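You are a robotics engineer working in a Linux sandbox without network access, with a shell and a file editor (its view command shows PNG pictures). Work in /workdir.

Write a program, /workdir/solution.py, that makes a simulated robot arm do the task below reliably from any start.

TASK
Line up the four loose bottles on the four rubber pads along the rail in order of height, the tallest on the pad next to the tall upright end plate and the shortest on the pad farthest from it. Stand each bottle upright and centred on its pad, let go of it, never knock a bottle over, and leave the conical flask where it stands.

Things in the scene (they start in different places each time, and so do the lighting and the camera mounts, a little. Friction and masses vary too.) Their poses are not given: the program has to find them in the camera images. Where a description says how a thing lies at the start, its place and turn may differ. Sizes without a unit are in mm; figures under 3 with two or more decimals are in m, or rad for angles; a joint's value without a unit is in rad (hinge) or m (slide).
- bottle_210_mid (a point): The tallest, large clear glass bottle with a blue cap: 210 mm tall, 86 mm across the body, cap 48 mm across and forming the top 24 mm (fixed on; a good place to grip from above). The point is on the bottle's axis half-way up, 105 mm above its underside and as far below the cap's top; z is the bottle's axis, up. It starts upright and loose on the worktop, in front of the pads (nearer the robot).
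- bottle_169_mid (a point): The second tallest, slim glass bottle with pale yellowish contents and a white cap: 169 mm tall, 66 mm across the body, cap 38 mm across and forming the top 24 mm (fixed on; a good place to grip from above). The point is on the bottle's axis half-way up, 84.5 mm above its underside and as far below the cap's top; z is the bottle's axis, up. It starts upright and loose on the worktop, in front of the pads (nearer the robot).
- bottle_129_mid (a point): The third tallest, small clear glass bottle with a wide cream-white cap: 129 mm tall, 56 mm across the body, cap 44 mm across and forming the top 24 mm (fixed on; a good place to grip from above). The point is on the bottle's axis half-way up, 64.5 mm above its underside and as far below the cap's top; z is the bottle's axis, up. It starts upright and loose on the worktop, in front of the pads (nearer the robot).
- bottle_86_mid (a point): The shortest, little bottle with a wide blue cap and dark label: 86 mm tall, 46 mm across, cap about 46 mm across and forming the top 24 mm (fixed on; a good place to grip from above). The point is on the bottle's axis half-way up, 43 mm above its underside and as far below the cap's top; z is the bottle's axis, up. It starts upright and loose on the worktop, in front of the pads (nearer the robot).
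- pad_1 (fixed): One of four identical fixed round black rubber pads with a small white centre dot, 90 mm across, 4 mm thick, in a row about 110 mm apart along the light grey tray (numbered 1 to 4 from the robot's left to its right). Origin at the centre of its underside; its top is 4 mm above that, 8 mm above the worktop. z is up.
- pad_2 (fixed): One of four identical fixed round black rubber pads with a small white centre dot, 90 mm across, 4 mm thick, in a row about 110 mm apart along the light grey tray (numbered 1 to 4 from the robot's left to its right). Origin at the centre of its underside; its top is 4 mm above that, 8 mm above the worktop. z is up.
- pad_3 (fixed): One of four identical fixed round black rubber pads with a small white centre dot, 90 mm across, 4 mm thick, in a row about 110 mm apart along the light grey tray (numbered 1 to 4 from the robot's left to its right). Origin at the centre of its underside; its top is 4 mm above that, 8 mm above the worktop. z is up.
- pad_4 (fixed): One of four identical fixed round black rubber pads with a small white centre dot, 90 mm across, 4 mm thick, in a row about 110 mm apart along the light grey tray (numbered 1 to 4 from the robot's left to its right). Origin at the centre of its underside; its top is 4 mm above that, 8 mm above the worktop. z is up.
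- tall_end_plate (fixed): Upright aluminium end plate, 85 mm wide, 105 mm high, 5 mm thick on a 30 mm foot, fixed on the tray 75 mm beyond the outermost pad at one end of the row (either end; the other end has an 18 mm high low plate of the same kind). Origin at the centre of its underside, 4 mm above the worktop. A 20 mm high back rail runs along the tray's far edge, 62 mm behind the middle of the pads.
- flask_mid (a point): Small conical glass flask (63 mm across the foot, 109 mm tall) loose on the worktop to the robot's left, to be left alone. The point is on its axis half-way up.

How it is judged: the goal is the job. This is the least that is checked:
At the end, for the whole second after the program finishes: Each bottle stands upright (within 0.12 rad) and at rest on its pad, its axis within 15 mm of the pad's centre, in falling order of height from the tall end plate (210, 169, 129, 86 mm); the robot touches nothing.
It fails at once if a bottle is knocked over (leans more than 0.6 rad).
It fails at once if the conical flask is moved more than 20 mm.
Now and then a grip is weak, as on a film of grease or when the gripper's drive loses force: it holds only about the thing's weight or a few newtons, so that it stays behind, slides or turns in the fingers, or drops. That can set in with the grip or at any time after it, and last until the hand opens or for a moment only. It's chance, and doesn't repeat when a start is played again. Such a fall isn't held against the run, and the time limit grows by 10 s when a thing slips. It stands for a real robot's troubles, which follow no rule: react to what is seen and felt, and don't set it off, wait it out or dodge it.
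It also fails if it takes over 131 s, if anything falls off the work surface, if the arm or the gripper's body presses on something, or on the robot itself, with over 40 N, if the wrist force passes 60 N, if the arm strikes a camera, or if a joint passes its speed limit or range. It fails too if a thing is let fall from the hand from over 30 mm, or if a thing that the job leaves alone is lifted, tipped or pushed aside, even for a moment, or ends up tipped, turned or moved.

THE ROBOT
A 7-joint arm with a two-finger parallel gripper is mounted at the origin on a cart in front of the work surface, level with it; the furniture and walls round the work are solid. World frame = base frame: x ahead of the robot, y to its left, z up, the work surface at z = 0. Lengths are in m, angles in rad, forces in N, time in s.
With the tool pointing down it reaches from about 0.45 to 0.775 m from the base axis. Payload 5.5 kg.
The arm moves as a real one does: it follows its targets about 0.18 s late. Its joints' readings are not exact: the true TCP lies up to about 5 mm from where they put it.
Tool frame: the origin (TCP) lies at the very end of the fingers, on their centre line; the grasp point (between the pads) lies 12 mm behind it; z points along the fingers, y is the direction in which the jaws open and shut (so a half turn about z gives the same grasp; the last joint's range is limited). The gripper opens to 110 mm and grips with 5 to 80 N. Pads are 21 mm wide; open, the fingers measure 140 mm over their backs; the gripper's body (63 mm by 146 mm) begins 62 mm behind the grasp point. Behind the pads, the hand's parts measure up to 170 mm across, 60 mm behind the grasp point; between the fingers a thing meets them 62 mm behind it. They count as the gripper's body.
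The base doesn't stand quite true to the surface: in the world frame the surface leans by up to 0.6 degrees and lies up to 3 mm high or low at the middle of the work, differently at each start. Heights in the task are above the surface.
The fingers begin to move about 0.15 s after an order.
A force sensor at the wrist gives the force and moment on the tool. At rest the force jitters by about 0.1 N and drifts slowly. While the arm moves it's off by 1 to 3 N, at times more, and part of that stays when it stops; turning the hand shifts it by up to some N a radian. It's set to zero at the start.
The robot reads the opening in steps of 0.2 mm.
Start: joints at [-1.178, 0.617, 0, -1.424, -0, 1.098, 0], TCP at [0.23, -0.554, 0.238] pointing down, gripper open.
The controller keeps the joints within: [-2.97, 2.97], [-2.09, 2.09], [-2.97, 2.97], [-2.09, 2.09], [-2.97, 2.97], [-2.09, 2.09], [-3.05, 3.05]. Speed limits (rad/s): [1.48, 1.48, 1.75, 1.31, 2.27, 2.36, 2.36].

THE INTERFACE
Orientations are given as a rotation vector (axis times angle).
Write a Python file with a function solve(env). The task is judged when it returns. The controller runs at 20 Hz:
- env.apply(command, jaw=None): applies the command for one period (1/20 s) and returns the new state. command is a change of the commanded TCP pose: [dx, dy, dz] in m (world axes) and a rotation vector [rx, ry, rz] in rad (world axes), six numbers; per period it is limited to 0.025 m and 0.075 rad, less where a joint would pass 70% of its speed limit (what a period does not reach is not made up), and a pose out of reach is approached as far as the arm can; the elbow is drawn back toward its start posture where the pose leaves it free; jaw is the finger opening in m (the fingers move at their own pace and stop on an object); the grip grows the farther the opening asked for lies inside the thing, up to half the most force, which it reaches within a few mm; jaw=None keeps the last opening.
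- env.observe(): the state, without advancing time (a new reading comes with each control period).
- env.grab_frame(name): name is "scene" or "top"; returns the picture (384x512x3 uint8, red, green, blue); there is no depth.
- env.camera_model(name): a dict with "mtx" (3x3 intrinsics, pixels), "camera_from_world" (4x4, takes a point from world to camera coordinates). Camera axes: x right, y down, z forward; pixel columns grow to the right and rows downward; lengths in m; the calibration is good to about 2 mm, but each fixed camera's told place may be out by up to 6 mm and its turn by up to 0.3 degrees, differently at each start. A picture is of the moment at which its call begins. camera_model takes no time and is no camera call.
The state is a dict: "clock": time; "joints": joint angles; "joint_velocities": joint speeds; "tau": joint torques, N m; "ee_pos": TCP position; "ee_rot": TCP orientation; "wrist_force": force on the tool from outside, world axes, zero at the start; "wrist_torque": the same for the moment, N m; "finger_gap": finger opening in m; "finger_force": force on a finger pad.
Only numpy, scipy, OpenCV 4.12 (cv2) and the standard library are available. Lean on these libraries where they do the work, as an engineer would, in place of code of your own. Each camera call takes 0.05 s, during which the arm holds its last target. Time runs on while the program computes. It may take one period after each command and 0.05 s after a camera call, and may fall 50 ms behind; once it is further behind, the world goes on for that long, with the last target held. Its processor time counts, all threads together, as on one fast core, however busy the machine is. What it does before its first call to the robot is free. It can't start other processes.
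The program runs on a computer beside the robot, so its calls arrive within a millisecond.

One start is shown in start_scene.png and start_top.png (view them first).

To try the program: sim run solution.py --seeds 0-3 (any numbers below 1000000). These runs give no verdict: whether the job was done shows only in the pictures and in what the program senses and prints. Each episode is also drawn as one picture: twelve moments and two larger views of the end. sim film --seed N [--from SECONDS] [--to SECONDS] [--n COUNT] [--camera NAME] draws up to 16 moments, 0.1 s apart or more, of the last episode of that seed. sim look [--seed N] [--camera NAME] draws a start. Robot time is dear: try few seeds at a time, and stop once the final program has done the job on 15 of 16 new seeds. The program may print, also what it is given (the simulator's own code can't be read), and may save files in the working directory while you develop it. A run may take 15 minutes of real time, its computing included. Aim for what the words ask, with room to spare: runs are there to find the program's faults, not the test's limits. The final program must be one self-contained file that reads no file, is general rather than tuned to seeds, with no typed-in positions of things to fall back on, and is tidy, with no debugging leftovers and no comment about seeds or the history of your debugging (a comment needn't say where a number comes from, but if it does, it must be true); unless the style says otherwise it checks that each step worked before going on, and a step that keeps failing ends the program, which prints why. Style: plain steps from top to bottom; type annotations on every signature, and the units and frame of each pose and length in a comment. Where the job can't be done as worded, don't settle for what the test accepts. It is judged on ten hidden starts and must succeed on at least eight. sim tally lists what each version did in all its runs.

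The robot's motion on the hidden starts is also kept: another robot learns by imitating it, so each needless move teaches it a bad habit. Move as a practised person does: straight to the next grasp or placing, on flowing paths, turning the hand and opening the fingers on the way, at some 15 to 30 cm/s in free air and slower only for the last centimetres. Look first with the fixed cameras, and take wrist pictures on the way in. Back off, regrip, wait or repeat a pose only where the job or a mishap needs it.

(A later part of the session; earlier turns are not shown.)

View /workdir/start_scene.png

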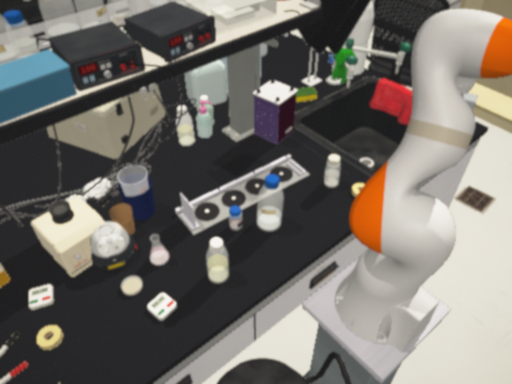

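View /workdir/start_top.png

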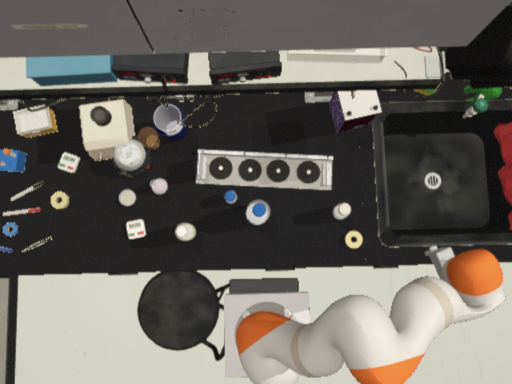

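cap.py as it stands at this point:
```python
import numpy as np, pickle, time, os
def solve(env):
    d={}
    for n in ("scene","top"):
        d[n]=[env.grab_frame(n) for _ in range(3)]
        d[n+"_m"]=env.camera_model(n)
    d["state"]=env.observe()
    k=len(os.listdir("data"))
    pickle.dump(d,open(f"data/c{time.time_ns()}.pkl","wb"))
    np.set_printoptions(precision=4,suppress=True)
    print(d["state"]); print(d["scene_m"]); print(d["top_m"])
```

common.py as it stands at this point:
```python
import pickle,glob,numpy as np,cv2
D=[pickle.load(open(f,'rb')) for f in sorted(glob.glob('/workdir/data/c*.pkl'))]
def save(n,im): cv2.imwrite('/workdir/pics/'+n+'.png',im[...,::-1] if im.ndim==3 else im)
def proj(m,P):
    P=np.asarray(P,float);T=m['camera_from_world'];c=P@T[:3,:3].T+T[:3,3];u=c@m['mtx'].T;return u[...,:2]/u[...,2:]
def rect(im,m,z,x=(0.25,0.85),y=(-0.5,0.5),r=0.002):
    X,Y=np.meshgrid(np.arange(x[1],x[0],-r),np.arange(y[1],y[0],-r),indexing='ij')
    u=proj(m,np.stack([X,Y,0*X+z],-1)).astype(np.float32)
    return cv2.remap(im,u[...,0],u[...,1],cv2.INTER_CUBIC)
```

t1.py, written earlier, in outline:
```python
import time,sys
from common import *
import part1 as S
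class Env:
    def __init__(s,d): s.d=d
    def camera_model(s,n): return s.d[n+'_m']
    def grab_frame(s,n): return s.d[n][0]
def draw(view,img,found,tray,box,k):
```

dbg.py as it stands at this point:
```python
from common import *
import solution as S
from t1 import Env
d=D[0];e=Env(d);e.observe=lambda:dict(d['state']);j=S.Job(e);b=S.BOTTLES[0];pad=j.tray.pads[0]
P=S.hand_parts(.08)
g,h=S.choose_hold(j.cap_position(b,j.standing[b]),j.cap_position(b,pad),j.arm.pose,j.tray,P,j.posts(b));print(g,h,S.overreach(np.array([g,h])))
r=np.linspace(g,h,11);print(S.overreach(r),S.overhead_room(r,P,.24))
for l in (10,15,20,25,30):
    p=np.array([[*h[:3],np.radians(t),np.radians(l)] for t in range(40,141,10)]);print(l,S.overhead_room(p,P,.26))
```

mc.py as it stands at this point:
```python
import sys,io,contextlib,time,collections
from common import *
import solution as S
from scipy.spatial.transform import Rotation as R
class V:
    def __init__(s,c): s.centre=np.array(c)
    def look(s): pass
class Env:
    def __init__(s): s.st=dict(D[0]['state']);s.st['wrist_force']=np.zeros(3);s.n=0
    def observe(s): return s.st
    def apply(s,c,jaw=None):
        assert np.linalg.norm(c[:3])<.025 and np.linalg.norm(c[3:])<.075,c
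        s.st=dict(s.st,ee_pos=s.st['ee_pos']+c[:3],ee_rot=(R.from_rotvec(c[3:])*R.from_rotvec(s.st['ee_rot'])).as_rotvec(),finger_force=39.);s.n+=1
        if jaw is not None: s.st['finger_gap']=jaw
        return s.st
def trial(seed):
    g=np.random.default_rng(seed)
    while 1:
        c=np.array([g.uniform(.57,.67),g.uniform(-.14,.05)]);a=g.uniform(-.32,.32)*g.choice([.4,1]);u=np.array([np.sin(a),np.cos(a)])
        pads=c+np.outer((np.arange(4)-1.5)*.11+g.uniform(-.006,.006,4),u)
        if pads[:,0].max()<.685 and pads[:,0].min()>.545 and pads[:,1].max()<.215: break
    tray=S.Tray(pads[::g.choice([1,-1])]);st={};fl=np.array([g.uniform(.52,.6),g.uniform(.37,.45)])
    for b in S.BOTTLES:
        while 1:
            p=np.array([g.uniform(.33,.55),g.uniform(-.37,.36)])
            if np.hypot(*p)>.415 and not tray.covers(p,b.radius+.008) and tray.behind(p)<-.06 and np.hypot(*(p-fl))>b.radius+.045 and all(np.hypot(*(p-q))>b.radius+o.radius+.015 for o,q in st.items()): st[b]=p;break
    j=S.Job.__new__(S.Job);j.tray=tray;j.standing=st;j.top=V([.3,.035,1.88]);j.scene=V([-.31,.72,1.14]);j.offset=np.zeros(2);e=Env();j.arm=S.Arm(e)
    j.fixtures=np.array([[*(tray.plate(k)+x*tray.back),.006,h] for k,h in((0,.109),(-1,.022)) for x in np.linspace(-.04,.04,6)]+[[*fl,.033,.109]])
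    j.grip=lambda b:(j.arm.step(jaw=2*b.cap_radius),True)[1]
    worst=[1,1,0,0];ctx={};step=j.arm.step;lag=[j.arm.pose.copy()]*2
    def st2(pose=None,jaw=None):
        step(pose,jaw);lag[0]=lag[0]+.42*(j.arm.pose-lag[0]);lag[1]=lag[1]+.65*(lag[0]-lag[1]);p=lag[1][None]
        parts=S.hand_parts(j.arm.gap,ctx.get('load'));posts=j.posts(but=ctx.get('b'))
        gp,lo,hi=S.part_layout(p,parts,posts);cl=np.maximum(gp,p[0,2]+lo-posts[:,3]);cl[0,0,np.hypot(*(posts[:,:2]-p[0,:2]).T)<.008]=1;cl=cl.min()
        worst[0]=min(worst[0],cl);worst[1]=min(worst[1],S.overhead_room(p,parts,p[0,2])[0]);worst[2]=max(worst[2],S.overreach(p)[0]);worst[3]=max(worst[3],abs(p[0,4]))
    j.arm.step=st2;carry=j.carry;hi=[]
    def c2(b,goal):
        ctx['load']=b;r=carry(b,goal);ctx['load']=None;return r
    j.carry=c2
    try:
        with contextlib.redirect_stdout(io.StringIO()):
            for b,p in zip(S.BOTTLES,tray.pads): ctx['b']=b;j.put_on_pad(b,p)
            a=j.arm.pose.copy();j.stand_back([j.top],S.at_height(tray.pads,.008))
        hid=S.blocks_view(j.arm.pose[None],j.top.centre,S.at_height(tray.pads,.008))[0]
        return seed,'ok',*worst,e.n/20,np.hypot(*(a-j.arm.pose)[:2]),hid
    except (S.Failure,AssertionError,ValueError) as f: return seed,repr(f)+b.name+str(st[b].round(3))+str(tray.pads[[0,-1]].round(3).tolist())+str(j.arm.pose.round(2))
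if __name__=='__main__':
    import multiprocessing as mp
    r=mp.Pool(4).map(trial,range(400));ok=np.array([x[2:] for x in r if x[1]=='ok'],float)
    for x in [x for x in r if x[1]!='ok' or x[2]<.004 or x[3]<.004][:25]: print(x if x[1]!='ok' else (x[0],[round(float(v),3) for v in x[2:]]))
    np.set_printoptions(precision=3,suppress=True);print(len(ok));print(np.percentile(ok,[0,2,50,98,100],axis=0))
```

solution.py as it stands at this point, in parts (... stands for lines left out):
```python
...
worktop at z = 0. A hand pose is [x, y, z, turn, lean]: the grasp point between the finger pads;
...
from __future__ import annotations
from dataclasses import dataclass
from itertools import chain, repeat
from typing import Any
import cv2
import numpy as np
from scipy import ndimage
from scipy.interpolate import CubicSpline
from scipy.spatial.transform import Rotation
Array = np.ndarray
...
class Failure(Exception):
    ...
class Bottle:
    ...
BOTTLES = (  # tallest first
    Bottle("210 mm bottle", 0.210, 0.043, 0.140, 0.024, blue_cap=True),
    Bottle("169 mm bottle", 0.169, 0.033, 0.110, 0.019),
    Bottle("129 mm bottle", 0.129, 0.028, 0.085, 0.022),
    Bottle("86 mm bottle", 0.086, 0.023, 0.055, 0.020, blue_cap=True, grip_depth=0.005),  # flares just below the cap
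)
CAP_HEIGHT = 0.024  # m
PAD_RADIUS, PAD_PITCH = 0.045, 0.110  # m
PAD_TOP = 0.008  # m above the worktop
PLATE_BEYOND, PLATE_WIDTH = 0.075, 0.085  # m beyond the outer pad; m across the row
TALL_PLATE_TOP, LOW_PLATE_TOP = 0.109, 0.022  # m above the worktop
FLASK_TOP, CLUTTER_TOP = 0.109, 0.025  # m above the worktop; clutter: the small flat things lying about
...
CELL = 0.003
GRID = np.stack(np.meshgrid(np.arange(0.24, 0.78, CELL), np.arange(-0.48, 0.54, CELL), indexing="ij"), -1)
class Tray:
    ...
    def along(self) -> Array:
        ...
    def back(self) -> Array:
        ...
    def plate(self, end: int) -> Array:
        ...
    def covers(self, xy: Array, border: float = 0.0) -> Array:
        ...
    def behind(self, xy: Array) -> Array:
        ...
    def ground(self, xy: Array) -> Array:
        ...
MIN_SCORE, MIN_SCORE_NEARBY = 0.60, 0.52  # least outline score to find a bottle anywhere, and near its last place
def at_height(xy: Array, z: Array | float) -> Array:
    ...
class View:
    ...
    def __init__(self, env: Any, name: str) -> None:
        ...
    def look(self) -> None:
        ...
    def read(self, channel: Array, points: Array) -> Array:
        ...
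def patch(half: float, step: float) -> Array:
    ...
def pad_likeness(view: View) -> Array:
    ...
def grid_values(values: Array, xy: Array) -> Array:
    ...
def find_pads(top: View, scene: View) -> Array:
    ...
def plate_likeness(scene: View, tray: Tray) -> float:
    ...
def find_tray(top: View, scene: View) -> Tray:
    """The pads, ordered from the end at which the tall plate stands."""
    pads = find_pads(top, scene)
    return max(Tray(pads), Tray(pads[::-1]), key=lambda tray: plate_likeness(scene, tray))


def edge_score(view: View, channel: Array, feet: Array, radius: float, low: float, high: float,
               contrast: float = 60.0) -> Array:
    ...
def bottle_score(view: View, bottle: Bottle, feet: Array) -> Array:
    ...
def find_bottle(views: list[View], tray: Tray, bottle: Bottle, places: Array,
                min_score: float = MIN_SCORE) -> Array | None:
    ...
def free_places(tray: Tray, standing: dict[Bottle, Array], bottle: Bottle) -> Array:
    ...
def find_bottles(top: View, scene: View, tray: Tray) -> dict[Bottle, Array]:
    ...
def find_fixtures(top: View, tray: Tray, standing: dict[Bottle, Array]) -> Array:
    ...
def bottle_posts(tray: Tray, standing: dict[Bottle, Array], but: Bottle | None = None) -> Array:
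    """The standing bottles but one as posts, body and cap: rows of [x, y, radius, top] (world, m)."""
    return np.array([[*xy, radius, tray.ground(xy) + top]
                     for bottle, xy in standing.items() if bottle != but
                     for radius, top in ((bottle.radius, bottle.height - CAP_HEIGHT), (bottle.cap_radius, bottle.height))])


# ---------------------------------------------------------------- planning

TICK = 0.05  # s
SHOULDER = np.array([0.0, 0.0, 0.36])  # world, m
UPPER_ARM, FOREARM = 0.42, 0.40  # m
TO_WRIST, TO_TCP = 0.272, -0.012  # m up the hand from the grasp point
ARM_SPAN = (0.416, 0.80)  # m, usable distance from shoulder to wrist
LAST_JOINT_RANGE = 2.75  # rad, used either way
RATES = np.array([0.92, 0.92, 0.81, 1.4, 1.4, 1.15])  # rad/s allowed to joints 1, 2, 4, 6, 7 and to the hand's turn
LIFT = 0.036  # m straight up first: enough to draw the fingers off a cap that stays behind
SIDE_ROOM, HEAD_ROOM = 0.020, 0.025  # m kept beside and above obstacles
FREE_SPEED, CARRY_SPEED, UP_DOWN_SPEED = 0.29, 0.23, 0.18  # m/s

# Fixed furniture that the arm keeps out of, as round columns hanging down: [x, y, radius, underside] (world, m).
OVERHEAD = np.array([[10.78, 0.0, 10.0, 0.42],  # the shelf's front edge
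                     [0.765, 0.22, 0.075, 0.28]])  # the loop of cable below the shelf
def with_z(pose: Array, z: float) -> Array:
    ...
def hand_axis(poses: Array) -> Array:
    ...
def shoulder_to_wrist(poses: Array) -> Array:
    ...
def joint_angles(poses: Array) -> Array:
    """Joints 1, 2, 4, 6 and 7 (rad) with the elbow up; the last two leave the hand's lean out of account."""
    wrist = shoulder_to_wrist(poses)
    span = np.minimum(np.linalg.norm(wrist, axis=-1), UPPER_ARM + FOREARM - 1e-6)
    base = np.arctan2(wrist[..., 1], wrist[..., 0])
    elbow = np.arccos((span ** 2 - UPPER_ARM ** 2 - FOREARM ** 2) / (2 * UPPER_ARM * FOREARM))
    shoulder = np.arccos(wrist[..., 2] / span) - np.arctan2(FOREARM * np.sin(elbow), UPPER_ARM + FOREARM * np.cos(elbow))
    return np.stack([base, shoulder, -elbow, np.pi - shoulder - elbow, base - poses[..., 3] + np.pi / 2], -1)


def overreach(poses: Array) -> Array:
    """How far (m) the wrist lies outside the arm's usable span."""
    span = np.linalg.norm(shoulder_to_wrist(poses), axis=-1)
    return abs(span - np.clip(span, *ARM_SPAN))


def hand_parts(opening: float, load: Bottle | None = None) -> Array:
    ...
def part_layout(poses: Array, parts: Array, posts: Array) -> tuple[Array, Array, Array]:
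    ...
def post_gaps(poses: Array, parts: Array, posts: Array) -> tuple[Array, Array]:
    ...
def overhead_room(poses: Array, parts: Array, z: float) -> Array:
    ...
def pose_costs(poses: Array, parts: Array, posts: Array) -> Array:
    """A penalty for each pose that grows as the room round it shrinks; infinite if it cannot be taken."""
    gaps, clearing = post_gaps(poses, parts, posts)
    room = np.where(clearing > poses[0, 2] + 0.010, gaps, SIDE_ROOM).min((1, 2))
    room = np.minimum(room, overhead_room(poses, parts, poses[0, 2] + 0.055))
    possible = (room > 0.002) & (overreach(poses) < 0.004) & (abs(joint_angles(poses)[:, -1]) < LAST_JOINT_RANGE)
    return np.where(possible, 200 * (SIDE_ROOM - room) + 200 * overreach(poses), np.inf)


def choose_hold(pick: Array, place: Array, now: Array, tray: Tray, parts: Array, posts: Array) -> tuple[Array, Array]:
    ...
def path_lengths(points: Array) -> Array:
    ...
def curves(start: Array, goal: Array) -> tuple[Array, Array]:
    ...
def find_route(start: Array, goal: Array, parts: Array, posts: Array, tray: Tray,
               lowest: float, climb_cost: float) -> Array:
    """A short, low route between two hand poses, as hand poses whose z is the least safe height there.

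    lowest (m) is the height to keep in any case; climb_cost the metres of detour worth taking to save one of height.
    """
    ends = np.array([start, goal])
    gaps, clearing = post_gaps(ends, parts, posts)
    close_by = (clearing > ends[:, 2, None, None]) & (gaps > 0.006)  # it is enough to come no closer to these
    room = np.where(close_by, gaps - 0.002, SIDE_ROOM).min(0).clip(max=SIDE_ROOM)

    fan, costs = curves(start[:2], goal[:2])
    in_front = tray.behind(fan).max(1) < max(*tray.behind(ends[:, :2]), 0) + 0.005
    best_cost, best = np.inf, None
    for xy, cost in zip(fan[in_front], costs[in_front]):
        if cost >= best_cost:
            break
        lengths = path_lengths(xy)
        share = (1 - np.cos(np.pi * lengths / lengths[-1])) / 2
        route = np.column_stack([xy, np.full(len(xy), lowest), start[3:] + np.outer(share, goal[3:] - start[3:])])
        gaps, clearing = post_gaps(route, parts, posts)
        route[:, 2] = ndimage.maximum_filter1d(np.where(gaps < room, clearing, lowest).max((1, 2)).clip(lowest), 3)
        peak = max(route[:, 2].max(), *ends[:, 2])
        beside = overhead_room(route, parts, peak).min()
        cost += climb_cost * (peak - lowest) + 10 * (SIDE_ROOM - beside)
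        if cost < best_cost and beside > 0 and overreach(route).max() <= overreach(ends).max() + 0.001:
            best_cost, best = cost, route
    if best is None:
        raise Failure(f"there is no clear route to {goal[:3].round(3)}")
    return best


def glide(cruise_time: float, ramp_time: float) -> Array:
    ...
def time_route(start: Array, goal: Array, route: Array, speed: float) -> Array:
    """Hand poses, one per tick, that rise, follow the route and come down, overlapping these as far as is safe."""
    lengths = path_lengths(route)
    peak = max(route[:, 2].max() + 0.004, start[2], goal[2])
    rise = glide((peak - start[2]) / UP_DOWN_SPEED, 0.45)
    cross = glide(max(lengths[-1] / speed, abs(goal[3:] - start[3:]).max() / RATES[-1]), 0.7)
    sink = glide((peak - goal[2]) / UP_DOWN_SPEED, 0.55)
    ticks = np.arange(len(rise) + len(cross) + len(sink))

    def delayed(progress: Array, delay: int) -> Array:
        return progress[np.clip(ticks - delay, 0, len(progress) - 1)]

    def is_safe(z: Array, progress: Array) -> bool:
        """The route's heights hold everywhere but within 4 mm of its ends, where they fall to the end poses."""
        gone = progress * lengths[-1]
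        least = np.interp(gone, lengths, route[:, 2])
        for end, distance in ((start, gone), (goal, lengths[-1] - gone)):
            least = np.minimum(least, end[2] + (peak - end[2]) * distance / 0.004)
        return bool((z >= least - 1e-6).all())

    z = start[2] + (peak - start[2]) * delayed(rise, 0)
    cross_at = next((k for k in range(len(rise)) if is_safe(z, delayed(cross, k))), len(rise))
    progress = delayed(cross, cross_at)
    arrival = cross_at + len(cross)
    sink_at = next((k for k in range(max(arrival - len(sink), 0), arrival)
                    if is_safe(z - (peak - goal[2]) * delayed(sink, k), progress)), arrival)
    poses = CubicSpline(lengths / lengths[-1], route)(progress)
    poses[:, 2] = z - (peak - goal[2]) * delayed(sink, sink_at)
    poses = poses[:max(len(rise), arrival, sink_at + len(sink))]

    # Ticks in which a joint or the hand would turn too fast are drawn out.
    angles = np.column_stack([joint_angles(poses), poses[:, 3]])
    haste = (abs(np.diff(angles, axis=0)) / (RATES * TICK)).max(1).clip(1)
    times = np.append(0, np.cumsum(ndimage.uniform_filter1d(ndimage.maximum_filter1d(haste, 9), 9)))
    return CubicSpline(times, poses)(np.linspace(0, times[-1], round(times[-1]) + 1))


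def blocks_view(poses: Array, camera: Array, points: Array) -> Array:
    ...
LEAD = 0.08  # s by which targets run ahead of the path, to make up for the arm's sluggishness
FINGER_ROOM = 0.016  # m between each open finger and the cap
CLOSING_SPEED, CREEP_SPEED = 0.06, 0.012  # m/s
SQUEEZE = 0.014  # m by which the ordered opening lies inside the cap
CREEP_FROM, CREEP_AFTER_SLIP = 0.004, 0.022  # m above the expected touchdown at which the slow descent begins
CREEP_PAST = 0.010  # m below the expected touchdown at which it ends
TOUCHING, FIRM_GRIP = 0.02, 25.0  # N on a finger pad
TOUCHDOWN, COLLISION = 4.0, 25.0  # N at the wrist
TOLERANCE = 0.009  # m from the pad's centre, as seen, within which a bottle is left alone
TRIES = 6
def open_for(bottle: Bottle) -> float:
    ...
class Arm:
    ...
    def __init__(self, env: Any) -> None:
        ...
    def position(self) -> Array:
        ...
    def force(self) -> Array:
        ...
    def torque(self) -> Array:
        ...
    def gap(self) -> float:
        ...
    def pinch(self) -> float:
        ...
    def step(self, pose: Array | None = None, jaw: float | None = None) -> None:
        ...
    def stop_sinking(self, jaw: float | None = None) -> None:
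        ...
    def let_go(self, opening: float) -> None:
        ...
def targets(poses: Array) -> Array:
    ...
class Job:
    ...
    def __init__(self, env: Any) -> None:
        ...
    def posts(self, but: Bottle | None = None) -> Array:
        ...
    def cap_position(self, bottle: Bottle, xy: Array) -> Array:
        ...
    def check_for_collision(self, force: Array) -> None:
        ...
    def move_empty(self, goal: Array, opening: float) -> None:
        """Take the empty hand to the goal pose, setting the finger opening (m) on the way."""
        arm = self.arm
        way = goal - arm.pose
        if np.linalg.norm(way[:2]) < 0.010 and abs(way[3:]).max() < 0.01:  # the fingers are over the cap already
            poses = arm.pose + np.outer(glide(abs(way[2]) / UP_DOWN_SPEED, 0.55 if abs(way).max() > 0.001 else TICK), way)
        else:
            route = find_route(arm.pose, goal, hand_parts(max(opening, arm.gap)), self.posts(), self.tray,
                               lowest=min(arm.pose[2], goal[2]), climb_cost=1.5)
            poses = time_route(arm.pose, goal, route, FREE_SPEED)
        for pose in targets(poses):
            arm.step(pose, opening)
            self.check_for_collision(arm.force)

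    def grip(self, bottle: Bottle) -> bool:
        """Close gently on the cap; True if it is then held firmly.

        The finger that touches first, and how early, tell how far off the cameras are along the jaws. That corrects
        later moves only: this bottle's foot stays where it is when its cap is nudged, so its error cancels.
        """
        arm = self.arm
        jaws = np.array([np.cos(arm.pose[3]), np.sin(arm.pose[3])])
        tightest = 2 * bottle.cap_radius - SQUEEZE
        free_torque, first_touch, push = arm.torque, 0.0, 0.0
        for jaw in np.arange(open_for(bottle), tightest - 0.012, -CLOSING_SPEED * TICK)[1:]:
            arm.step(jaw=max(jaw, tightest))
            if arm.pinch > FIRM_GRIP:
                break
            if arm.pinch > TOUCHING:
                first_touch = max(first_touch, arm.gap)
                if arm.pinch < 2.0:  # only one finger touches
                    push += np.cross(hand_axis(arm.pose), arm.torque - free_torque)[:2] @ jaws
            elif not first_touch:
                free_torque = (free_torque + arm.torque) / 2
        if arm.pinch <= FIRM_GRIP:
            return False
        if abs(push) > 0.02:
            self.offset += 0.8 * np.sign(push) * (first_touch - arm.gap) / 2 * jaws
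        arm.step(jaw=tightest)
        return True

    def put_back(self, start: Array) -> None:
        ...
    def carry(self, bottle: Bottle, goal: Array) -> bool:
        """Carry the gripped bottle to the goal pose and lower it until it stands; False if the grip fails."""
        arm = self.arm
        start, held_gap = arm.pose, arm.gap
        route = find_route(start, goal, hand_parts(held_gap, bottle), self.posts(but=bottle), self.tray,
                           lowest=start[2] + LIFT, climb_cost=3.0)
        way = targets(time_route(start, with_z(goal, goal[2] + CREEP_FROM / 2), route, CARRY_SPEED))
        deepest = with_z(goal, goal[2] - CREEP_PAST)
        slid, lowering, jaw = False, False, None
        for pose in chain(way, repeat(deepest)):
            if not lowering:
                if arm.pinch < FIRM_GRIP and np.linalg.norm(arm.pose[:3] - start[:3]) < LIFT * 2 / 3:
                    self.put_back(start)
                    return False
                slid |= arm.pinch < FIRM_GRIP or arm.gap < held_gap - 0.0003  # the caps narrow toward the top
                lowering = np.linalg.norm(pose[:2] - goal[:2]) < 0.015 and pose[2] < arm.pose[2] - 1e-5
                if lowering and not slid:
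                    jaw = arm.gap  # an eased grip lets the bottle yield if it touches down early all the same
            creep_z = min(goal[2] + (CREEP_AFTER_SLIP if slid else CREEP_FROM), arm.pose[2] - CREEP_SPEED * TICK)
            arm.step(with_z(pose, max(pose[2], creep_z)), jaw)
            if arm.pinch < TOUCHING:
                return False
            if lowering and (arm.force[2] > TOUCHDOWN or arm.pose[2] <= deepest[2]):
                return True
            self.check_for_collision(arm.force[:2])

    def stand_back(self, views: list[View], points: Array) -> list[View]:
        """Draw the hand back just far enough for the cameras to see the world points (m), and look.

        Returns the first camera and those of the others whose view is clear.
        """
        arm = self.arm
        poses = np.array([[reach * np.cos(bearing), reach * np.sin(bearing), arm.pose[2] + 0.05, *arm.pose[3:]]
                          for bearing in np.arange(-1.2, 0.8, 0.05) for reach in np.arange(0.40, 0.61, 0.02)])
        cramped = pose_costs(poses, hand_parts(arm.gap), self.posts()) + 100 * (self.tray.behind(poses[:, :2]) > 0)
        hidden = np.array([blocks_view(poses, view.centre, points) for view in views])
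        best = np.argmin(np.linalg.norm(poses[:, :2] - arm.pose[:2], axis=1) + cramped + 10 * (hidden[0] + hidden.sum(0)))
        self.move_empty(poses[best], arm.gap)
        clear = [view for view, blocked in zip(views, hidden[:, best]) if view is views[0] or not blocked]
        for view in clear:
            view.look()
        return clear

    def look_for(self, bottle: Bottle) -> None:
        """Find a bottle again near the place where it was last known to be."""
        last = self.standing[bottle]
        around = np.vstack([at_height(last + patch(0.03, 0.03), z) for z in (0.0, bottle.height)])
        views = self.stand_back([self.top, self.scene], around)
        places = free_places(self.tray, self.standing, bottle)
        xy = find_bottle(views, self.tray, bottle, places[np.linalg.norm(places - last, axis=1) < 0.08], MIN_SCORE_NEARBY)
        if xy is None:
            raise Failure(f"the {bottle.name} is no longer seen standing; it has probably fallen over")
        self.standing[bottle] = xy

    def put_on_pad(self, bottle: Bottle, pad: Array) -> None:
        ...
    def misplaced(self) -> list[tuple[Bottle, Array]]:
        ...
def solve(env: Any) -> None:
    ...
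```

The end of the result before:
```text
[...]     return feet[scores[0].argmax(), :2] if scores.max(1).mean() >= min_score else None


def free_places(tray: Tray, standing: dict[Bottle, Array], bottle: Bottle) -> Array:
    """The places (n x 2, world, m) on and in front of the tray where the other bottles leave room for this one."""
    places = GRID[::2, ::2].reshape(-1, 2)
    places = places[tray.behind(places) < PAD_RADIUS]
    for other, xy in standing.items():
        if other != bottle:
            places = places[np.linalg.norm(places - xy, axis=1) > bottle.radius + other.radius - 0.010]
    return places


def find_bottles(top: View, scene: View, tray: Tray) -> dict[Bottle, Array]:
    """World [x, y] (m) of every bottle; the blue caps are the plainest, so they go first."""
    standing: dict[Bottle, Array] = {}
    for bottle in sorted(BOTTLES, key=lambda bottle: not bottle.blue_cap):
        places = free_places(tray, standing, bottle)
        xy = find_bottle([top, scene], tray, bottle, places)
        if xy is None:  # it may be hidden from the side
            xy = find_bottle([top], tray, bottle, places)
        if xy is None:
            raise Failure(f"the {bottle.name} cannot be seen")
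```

```bash
cd /workdir; python3 - <<'E'
s=open('solution.py').read()
def rep(a,b):
    global s
    assert s.count(a)==1,a
    s=s.replace(a,b)
rep("""    return max(Tray(pads), Tray(pads[::-1]), key=lambda tray: plate_likeness(scene, tray))
""","""    right, left = Tray(pads), Tray(pads[::-1])
    lead = plate_likeness(scene, right) - plate_likeness(scene, left)
    if abs(lead) < 0.05:
        raise Failure("it is not clear at which end the tall plate stands")
    return right if lead > 0 else left
""")
rep("""                     for radius, top in ((bottle.radius, bottle.height - CAP_HEIGHT), (bottle.cap_radius, bottle.height))])""","""                     for radius, top in ((bottle.radius, bottle.height - CAP_HEIGHT),
                                         (bottle.cap_radius, bottle.height))])""")
rep("""    shoulder = np.arccos(wrist[..., 2] / span) - np.arctan2(FOREARM * np.sin(elbow), UPPER_ARM + FOREARM * np.cos(elbow))""","""    shoulder = (np.arccos(wrist[..., 2] / span)
                - np.arctan2(FOREARM * np.sin(elbow), UPPER_ARM + FOREARM * np.cos(elbow)))""")
rep("""            poses = arm.pose + np.outer(glide(abs(way[2]) / UP_DOWN_SPEED, 0.55 if abs(way).max() > 0.001 else TICK), way)
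""","""            ramp_time = 0.55 if abs(way).max() > 0.002 else TICK
            poses = arm.pose + np.outer(glide(abs(way[2]) / UP_DOWN_SPEED, ramp_time), way)
""")
rep("""        best = np.argmin(np.linalg.norm(poses[:, :2] - arm.pose[:2], axis=1) + cramped + 10 * (hidden[0] + hidden.sum(0)))
""","""        distance = np.linalg.norm(poses[:, :2] - arm.pose[:2], axis=1)
        best = np.argmin(distance + cramped + 10 * (hidden[0] + hidden.sum(0)))
""")
rep("""        xy = find_bottle(views, self.tray, bottle, places[np.linalg.norm(places - last, axis=1) < 0.08], MIN_SCORE_NEARBY)
""","""        nearby = places[np.linalg.norm(places - last, axis=1) < 0.08]
        xy = find_bottle(views, self.tray, bottle, nearby, MIN_SCORE_NEARBY)
""")
rep("""                return True
            self.check_for_collision(arm.force[:2])
""","""                break
            self.check_for_collision(arm.force[:2])
        return True
""")
rep("""        if arm.pinch <= FIRM_GRIP:
            return False
        if abs(push)""","""        if arm.pinch <= FIRM_GRIP:
            return False
        if abs(push)""")
open('solution.py','w').write(s)
E
OMP_NUM_THREADS=1 python3 mc.py | cut -c1-200; sim run solution.py --seeds 100-107
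```

```text
(205, 'AssertionError(array([-1.32060648e-02,  2.19383853e-03,  3.06427267e-05, -7.31476373e-02,\n        9.58045101e-04,  2.92474713e-02]))86 mm bottle[0.486 0.132][[0.592, -0.119], [0.626, 0.213]][ 
(318, "Failure('there is no clear route to [ 0.432 -0.028  0.081]')86 mm bottle[ 0.432 -0.028][[0.647, -0.159], [0.685, 0.169]][ 0.67  0.07  0.12 -0.12  0.  ]")
398
[[ 0.014  0.018  0.     0.    23.25   0.121  0.   ]
 [ 0.015  0.019  0.     0.    23.65   0.128  0.   ]
 [ 0.02   0.02   0.     0.    26.9    0.157  0.   ]
 [ 0.026  0.02   0.     0.442 30.503  0.201  0.   ]
 [ 0.026  0.02   0.001  0.524 32.3    0.213  0.   ]]
seed 100: ran (30.6 s, 0.25 s of it while the program computed)
  peaks (forces smoothed over 0.04 s; joint_speed as a share of its limit): {'wrist_N': 21.74, 'joint_speed': 0.61}
  printed:
    the 210 mm bottle stands 2.7 mm from the centre of its pad
    the 169 mm bottle stands 2.1 mm from the centre of its pad
    the 129 mm bottle stands 2.2 mm from the centre of its pad
    the 86 mm bottle stands 0.5 mm from the centre of its pad
    done: all four bottles stand on their pads
seed 101: ran (26.24 s, 0.09 s of it while the program computed)
  peaks (forces smoothed over 0.04 s; joint_speed as a share of its limit): {'wrist_N': 18.57, 'joint_speed': 0.6}
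  printed:
    the 210 mm bottle stands 4.1 mm from the centre of its pad
    the 169 mm bottle stands 2.1 mm from the centre of its pad
    the 129 mm bottle stands 3.2 mm from the centre of its pad
    the 86 mm bottle stands 1.1 mm from the centre of its pad
    done: all four bottles stand on their pads
seed 102: ran (18.92 s, 0.17 s of it while the program computed)
  peaks (forces smoothed over 0.04 s; joint_speed as a share of its limit): {'wrist_N': 24.05, 'joint_speed': 0.61}
  printed:
    stopped: there is no clear route to [ 0.449 -0.148  0.081]
seed 103: ran (27.89 s, 0.09 s of it while the program computed)
  peaks (forces smoothed over 0.04 s; joint_speed as a share of its limit): {'wrist_N': 24.24, 'joint_speed': 0.61}
  printed:
    the 210 mm bottle stands 2.5 mm from the centre of its pad
    the 169 mm bottle stands 3.9 mm from the centre of its pad
    the 129 mm bottle stands 3.6 mm from the centre of its pad
    the 86 mm bottle stands 2.1 mm from the centre of its pad
    done: all four bottles stand on their pads
seed 104: ran (25.57 s, 0.07 s of it while the program computed)
  peaks (forces smoothed over 0.04 s; joint_speed as a share of its limit): {'wrist_N': 31.91, 'joint_speed': 0.55}
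  printed:
    the 210 mm bottle stands 1.0 mm from the centre of its pad
    the 169 mm bottle stands 3.0 mm from the centre of its pad
    the 129 mm bottle stands 2.1 mm from the centre of its pad
    the 86 mm bottle stands 1.6 mm from the centre of its pad
    done: all four bottles stand on their pads
seed 105: ran (29.19 s, 0.09 s of it while the program computed)
  peaks (forces smoothed over 0.04 s; joint_speed as a share of its limit): {'wrist_N': 26.14, 'joint_speed': 0.6}
  printed:
    the 210 mm bottle stands 2.5 mm from the centre of its pad
    the 169 mm bottle stands 2.5 mm from the centre of its pad
    the 129 mm bottle stands 2.5 mm from the centre of its pad
    the 86 mm bottle stands 3.5 mm from the centre of its pad
    done: all four bottles stand on their pads
seed 106: ran (29.42 s, 0.17 s of it while the program computed)
  peaks (forces smoothed over 0.04 s; joint_speed as a share of its limit): {'wrist_N': 24.66, 'joint_speed': 0.61}
  printed:
    the 210 mm bottle stands 2.5 mm from the centre of its pad
    the 169 mm bottle stands 1.1 mm from the centre of its pad
    the 129 mm bottle stands 4.5 mm from the centre of its pad
    the 86 mm bottle stands 0.5 mm from the centre of its pad
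    done: all four bottles stand on their pads
seed 107: ran (28.09 s, 0.09 s of it while the program computed)
  peaks (forces smoothed over 0.04 s; joint_speed as a share of its limit): {'wrist_N': 28.59, 'joint_speed': 0.61}
  printed:
    the grip on the 86 mm bottle gave way
    the 210 mm bottle stands 5.0 mm from the centre of its pad
    the 169 mm bottle stands 3.0 mm from the centre of its pad
    the 129 mm bottle stands 3.2 mm from the centre of its pad
    the 86 mm bottle stands 2.1 mm from the centre of its pad
    done: all four bottles stand on their pads
seed 100 drawn, picture: /workdir/pics/film_43_100.png
seed 101 drawn, picture: /workdir/pics/film_43_101.png
seed 102 drawn, picture: /workdir/pics/film_43_102.png
seed 103 drawn, picture: /workdir/pics/film_43_103.png
seed 104 drawn, picture: /workdir/pics/film_43_104.png
seed 105 drawn, picture: /workdir/pics/film_43_105.png
seed 106 drawn, picture: /workdir/pics/film_43_106.png
seed 107 drawn, picture: /workdir/pics/film_43_107.png
8 run
```

View /workdir/pics/film_43_102.png

```bash
cd /workdir; sim run cap.py --seeds 102 >/dev/null; cat > dbg.py <<'E'
from common import *
import solution as S, mc
from t1 import Env
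np.set_printoptions(precision=3,suppress=True,linewidth=200)
d=D[-1];e=mc.Env();e.camera_model=lambda n:d[n+'_m'];e.grab_frame=lambda n:d[n][0]
j=S.Job(e);print(j.tray.pads,j.standing.values());j.grip=lambda b:(j.arm.step(jaw=2*b.cap_radius),True)[1]
fr=S.find_route
def f(s,g,parts,posts,*a,**k):
    print(s,g,S.overhead_room(s[None],parts,s[2]+.05),S.overreach(np.array([s,g])))
    try: r=fr(s,g,parts,posts,*a,**k);print('   peak',r[:,2].max());return r
    except S.Failure:
        print(S.overhead_room(s[None],parts,.2),S.post_gaps(s[None],parts,posts[-8:]));raise
S.find_route=f
for b,p in zip(S.BOTTLES,j.tray.pads): j.put_on_pad(b,p)
E
python3 dbg.py 2>&1 | tail -45
```

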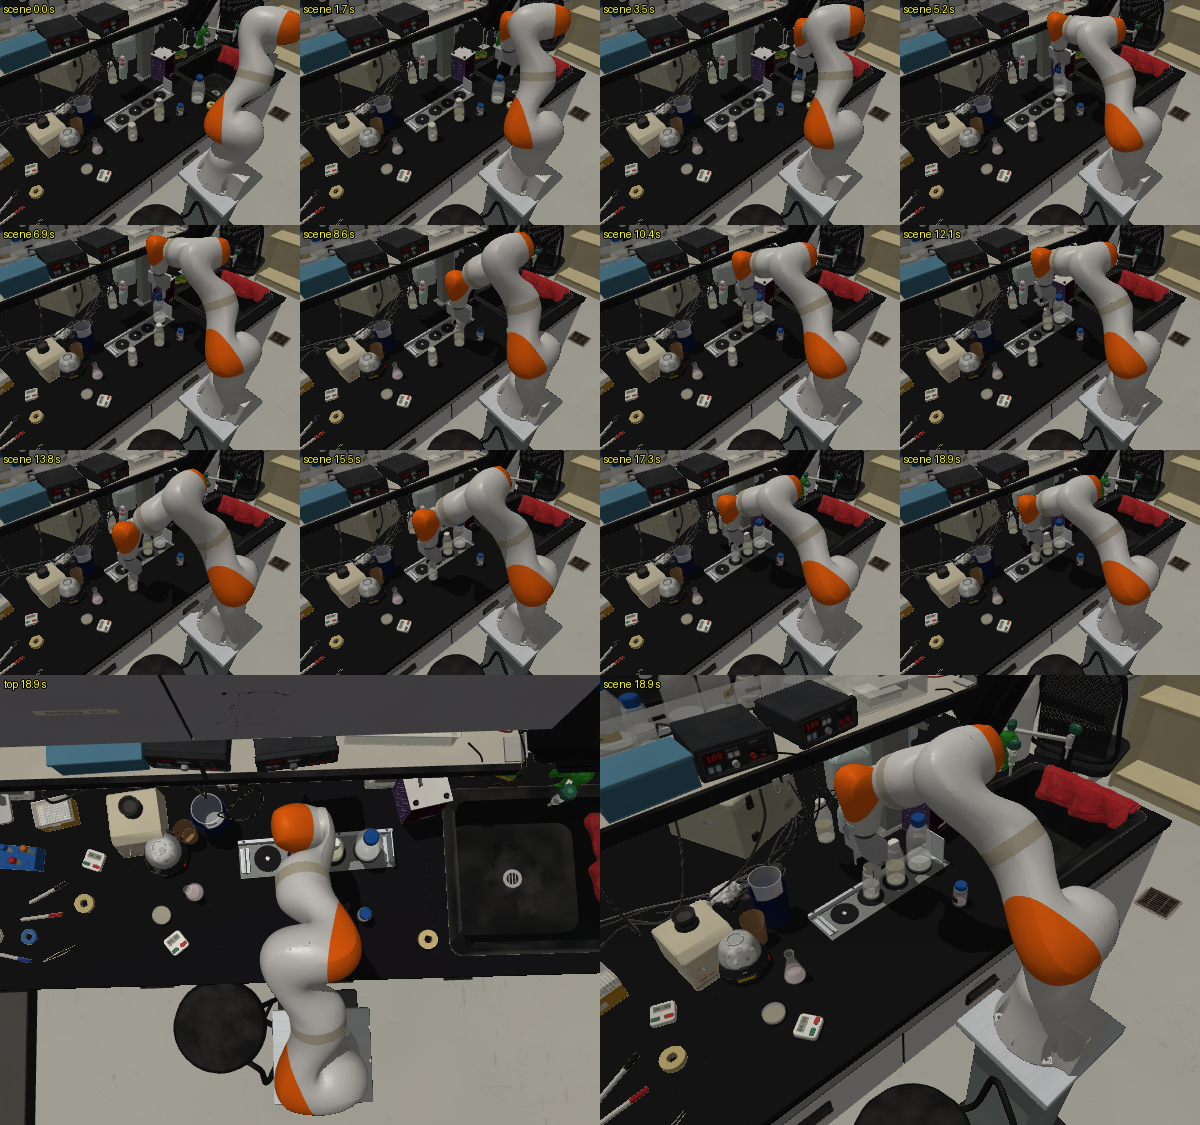

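```text
[[ 0.674 -0.163]
 [ 0.668 -0.051]
 [ 0.663  0.054]
 [ 0.653  0.167]] dict_values([array([ 0.471, -0.324]), array([ 0.455, -0.147]), array([ 0.511, -0.015]), array([0.487, 0.21 ])])
[ 0.23  -0.554  0.25   0.393  0.   ] [ 0.471 -0.324  0.202  0.063  0.   ] [0.02] [0. 0.]
   peak 0.247
[ 0.471 -0.324  0.202  0.063  0.   ] [ 0.674 -0.163  0.21   0.063  0.   ] [0.02] [0. 0.]
   peak 0.23800000000000002
[ 0.674 -0.163  0.2    0.063  0.   ] [ 0.511 -0.015  0.161  0.063  0.   ] [0.02] [0. 0.]
   peak 0.255
[ 0.511 -0.015  0.161  0.063  0.   ] [ 0.668 -0.051  0.169  0.063  0.   ] [0.02] [0. 0.]
   peak 0.19700000000000004
[ 0.668 -0.051  0.159  0.063  0.   ] [0.487 0.21  0.121 0.063 0.   ] [0.02] [0. 0.]
   peak 0.21400000000000002
[0.487 0.21  0.121 0.063 0.   ] [0.663 0.054 0.129 0.063 0.   ] [0.02] [0. 0.]
   peak 0.15700000000000003
[0.663 0.054 0.119 0.063 0.   ] [ 0.455 -0.147  0.081  0.324  0.436] [0.02] [0. 0.]
   peak 0.17509235344999394
[ 0.455 -0.147  0.081  0.324  0.436] [0.653 0.167 0.089 0.586 0.436] [0.02] [0. 0.]
   peak 0.11700000000000002
```

```bash
cd /workdir; cat > dbg.py <<'E'
from common import *
import solution as S, mc, sys
np.set_printoptions(precision=3,suppress=True,linewidth=200)
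d=D[-1];e=mc.Env();e.camera_model=lambda n:d[n+'_m'];e.grab_frame=lambda n:d[n][0]
j=S.Job(e);b=S.BOTTLES[3]
for k in range(3): j.standing[S.BOTTLES[k]]=j.tray.pads[k]
for ox in (-.008,-.006,-.004,0,.004):
  for dz in (0,.003):
    j.offset=np.array([ox,0]);s=np.r_[j.cap_position(S.BOTTLES[2],j.tray.pads[2])+[.003,0,dz],.063,0];P=S.hand_parts(.072)
    g,h=S.choose_hold(j.cap_position(b,j.standing[b]),j.cap_position(b,j.tray.pads[3]),s,j.tray,P,j.posts(b))
    try: S.find_route(s,g,P,j.posts(),j.tray,g[2],1.5);r='ok'
    except S.Failure: r='FAIL'
    print(ox,g,h,r,S.overreach(np.array([g,S.with_z(g,.13)])))
E
python3 dbg.py
```

```text
-0.008 [ 0.447 -0.147  0.081  0.237  0.524] [0.645 0.167 0.089 0.324 0.524] FAIL [0.    0.001]
-0.008 [ 0.447 -0.147  0.081  0.237  0.524] [0.645 0.167 0.089 0.324 0.524] FAIL [0.    0.001]
-0.006 [ 0.449 -0.147  0.081  0.237  0.436] [0.647 0.167 0.089 0.499 0.436] ok [0. 0.]
-0.006 [ 0.449 -0.147  0.081  0.237  0.436] [0.647 0.167 0.089 0.499 0.436] ok [0. 0.]
-0.004 [ 0.451 -0.147  0.081  0.324  0.436] [0.649 0.167 0.089 0.499 0.436] ok [0. 0.]
-0.004 [ 0.451 -0.147  0.081  0.324  0.436] [0.649 0.167 0.089 0.499 0.436] ok [0. 0.]
0 [ 0.455 -0.147  0.081  0.324  0.436] [0.653 0.167 0.089 0.586 0.436] ok [0. 0.]
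0 [ 0.455 -0.147  0.081  0.324  0.436] [0.653 0.167 0.089 0.586 0.436] ok [0. 0.]
0.004 [ 0.459 -0.147  0.081  0.324  0.524] [0.657 0.167 0.089 0.499 0.524] ok [0. 0.]
0.004 [ 0.459 -0.147  0.081  0.324  0.524] [0.657 0.167 0.089 0.499 0.524] ok [0. 0.]
```

```bash
cd /workdir; python3 - <<'E'
s=open('solution.py').read()
def rep(a,b):
    global s
    assert s.count(a)==1,a
    s=s.replace(a,b)
rep("ARM_SPAN = (0.416, 0.80)  # m, usable distance from shoulder to wrist","ARM_SPAN = (0.418, 0.80)  # m, comfortable distance from shoulder to wrist")
rep("usable span.","comfortable span.")
rep("RATES = np.array([0.92, 0.92, 0.81, 1.4, 1.4, 1.15])  # rad/s allowed to joints 1, 2, 4, 6, 7 and to the hand's turn","JOINT_RATES = np.array([0.92, 0.92, 0.81, 1.4, 1.4])  # rad/s allowed to joints 1, 2, 4, 6 and 7\nTURN_RATE = 1.15  # rad/s allowed to the hand")
rep("/ RATES[-1]","/ TURN_RATE")
rep("""    angles = np.column_stack([joint_angles(poses), poses[:, 3]])
    haste = (abs(np.diff(angles, axis=0)) / (RATES * TICK)).max(1).clip(1)
""","""    haste = np.maximum((abs(np.diff(joint_angles(poses), axis=0)) / JOINT_RATES).max(1),
                       np.linalg.norm(np.diff(poses[:, 3:], axis=0), axis=1) / TURN_RATE).clip(TICK) / TICK
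""")
rep("""    room = np.minimum(room, overhead_room(poses, parts, poses[0, 2] + 0.055))
    possible = (room > 0.002) & (overreach(poses) < 0.004) & (abs(joint_angles(poses)[:, -1]) < LAST_JOINT_RANGE)
    return np.where(possible, 200 * (SIDE_ROOM - room) + 200 * overreach(poses), np.inf)""","""    raised = poses + [0, 0, 0.055, 0, 0]  # the hand comes and goes this way
    room = np.minimum(room, overhead_room(poses, parts, raised[0, 2]))
    stretch = np.maximum(overreach(poses), overreach(raised))
    possible = (room > 0.002) & (stretch < 0.002) & (abs(joint_angles(poses)[:, -1]) < LAST_JOINT_RANGE)
    return np.where(possible, 12 * (1 - room / SIDE_ROOM) ** 2 + 100 * stretch, np.inf)""")
rep("overreach(route).max() <= overreach(ends).max() + 0.001","overreach(route).max() < overreach(ends).max() + 0.003")
open('solution.py','w').write(s)
m=open('mc.py').read()
m=m.replace("j.offset=np.zeros(2)","j.offset=g.normal(0,.004,2)").replace("range(400)","range(1200)").replace("if np.hypot(*p)>.415","if np.hypot(*p)>.412")
open('mc.py','w').write(m)
E
OMP_NUM_THREADS=1 python3 mc.py | cut -c1-250; python3 dbg.py | tail -10
```

```text
(708, "Failure('there is no clear route to [0.656 0.203 0.089]')86 mm bottle[ 0.463 -0.275][[0.572, -0.114], [0.657, 0.203]][ 0.46 -0.27  0.08  0.61  0.44]")
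(852, [0.016, 0.004, 0.0, 0.524, 28.85, 0.128, 0.0])
1199
[[ 0.011  0.004  0.     0.    22.8    0.118  0.   ]
 [ 0.015  0.018  0.     0.    23.7    0.127  0.   ]
 [ 0.02   0.02   0.     0.    26.9    0.157  0.   ]
 [ 0.026  0.02   0.001  0.44  30.3    0.204  0.   ]
 [ 0.026  0.02   0.002  0.524 33.05   0.228  0.   ]]
-0.008 [ 0.447 -0.147  0.081  0.237  0.436] [0.645 0.167 0.089 0.412 0.436] ok [0. 0.]
-0.008 [ 0.447 -0.147  0.081  0.237  0.436] [0.645 0.167 0.089 0.412 0.436] ok [0. 0.]
-0.006 [ 0.449 -0.147  0.081  0.237  0.436] [0.647 0.167 0.089 0.499 0.436] ok [0. 0.]
-0.006 [ 0.449 -0.147  0.081  0.237  0.436] [0.647 0.167 0.089 0.499 0.436] ok [0. 0.]
-0.004 [ 0.451 -0.147  0.081  0.237  0.436] [0.649 0.167 0.089 0.499 0.436] ok [0. 0.]
-0.004 [ 0.451 -0.147  0.081  0.237  0.436] [0.649 0.167 0.089 0.499 0.436] ok [0. 0.]
0 [ 0.455 -0.147  0.081  0.324  0.436] [0.653 0.167 0.089 0.586 0.436] ok [0. 0.]
0 [ 0.455 -0.147  0.081  0.324  0.436] [0.653 0.167 0.089 0.586 0.436] ok [0. 0.]
0.004 [ 0.459 -0.147  0.081  0.237  0.524] [0.657 0.167 0.089 0.499 0.524] ok [0. 0.]
0.004 [ 0.459 -0.147  0.081  0.237  0.524] [0.657 0.167 0.089 0.499 0.524] ok [0. 0.]
```

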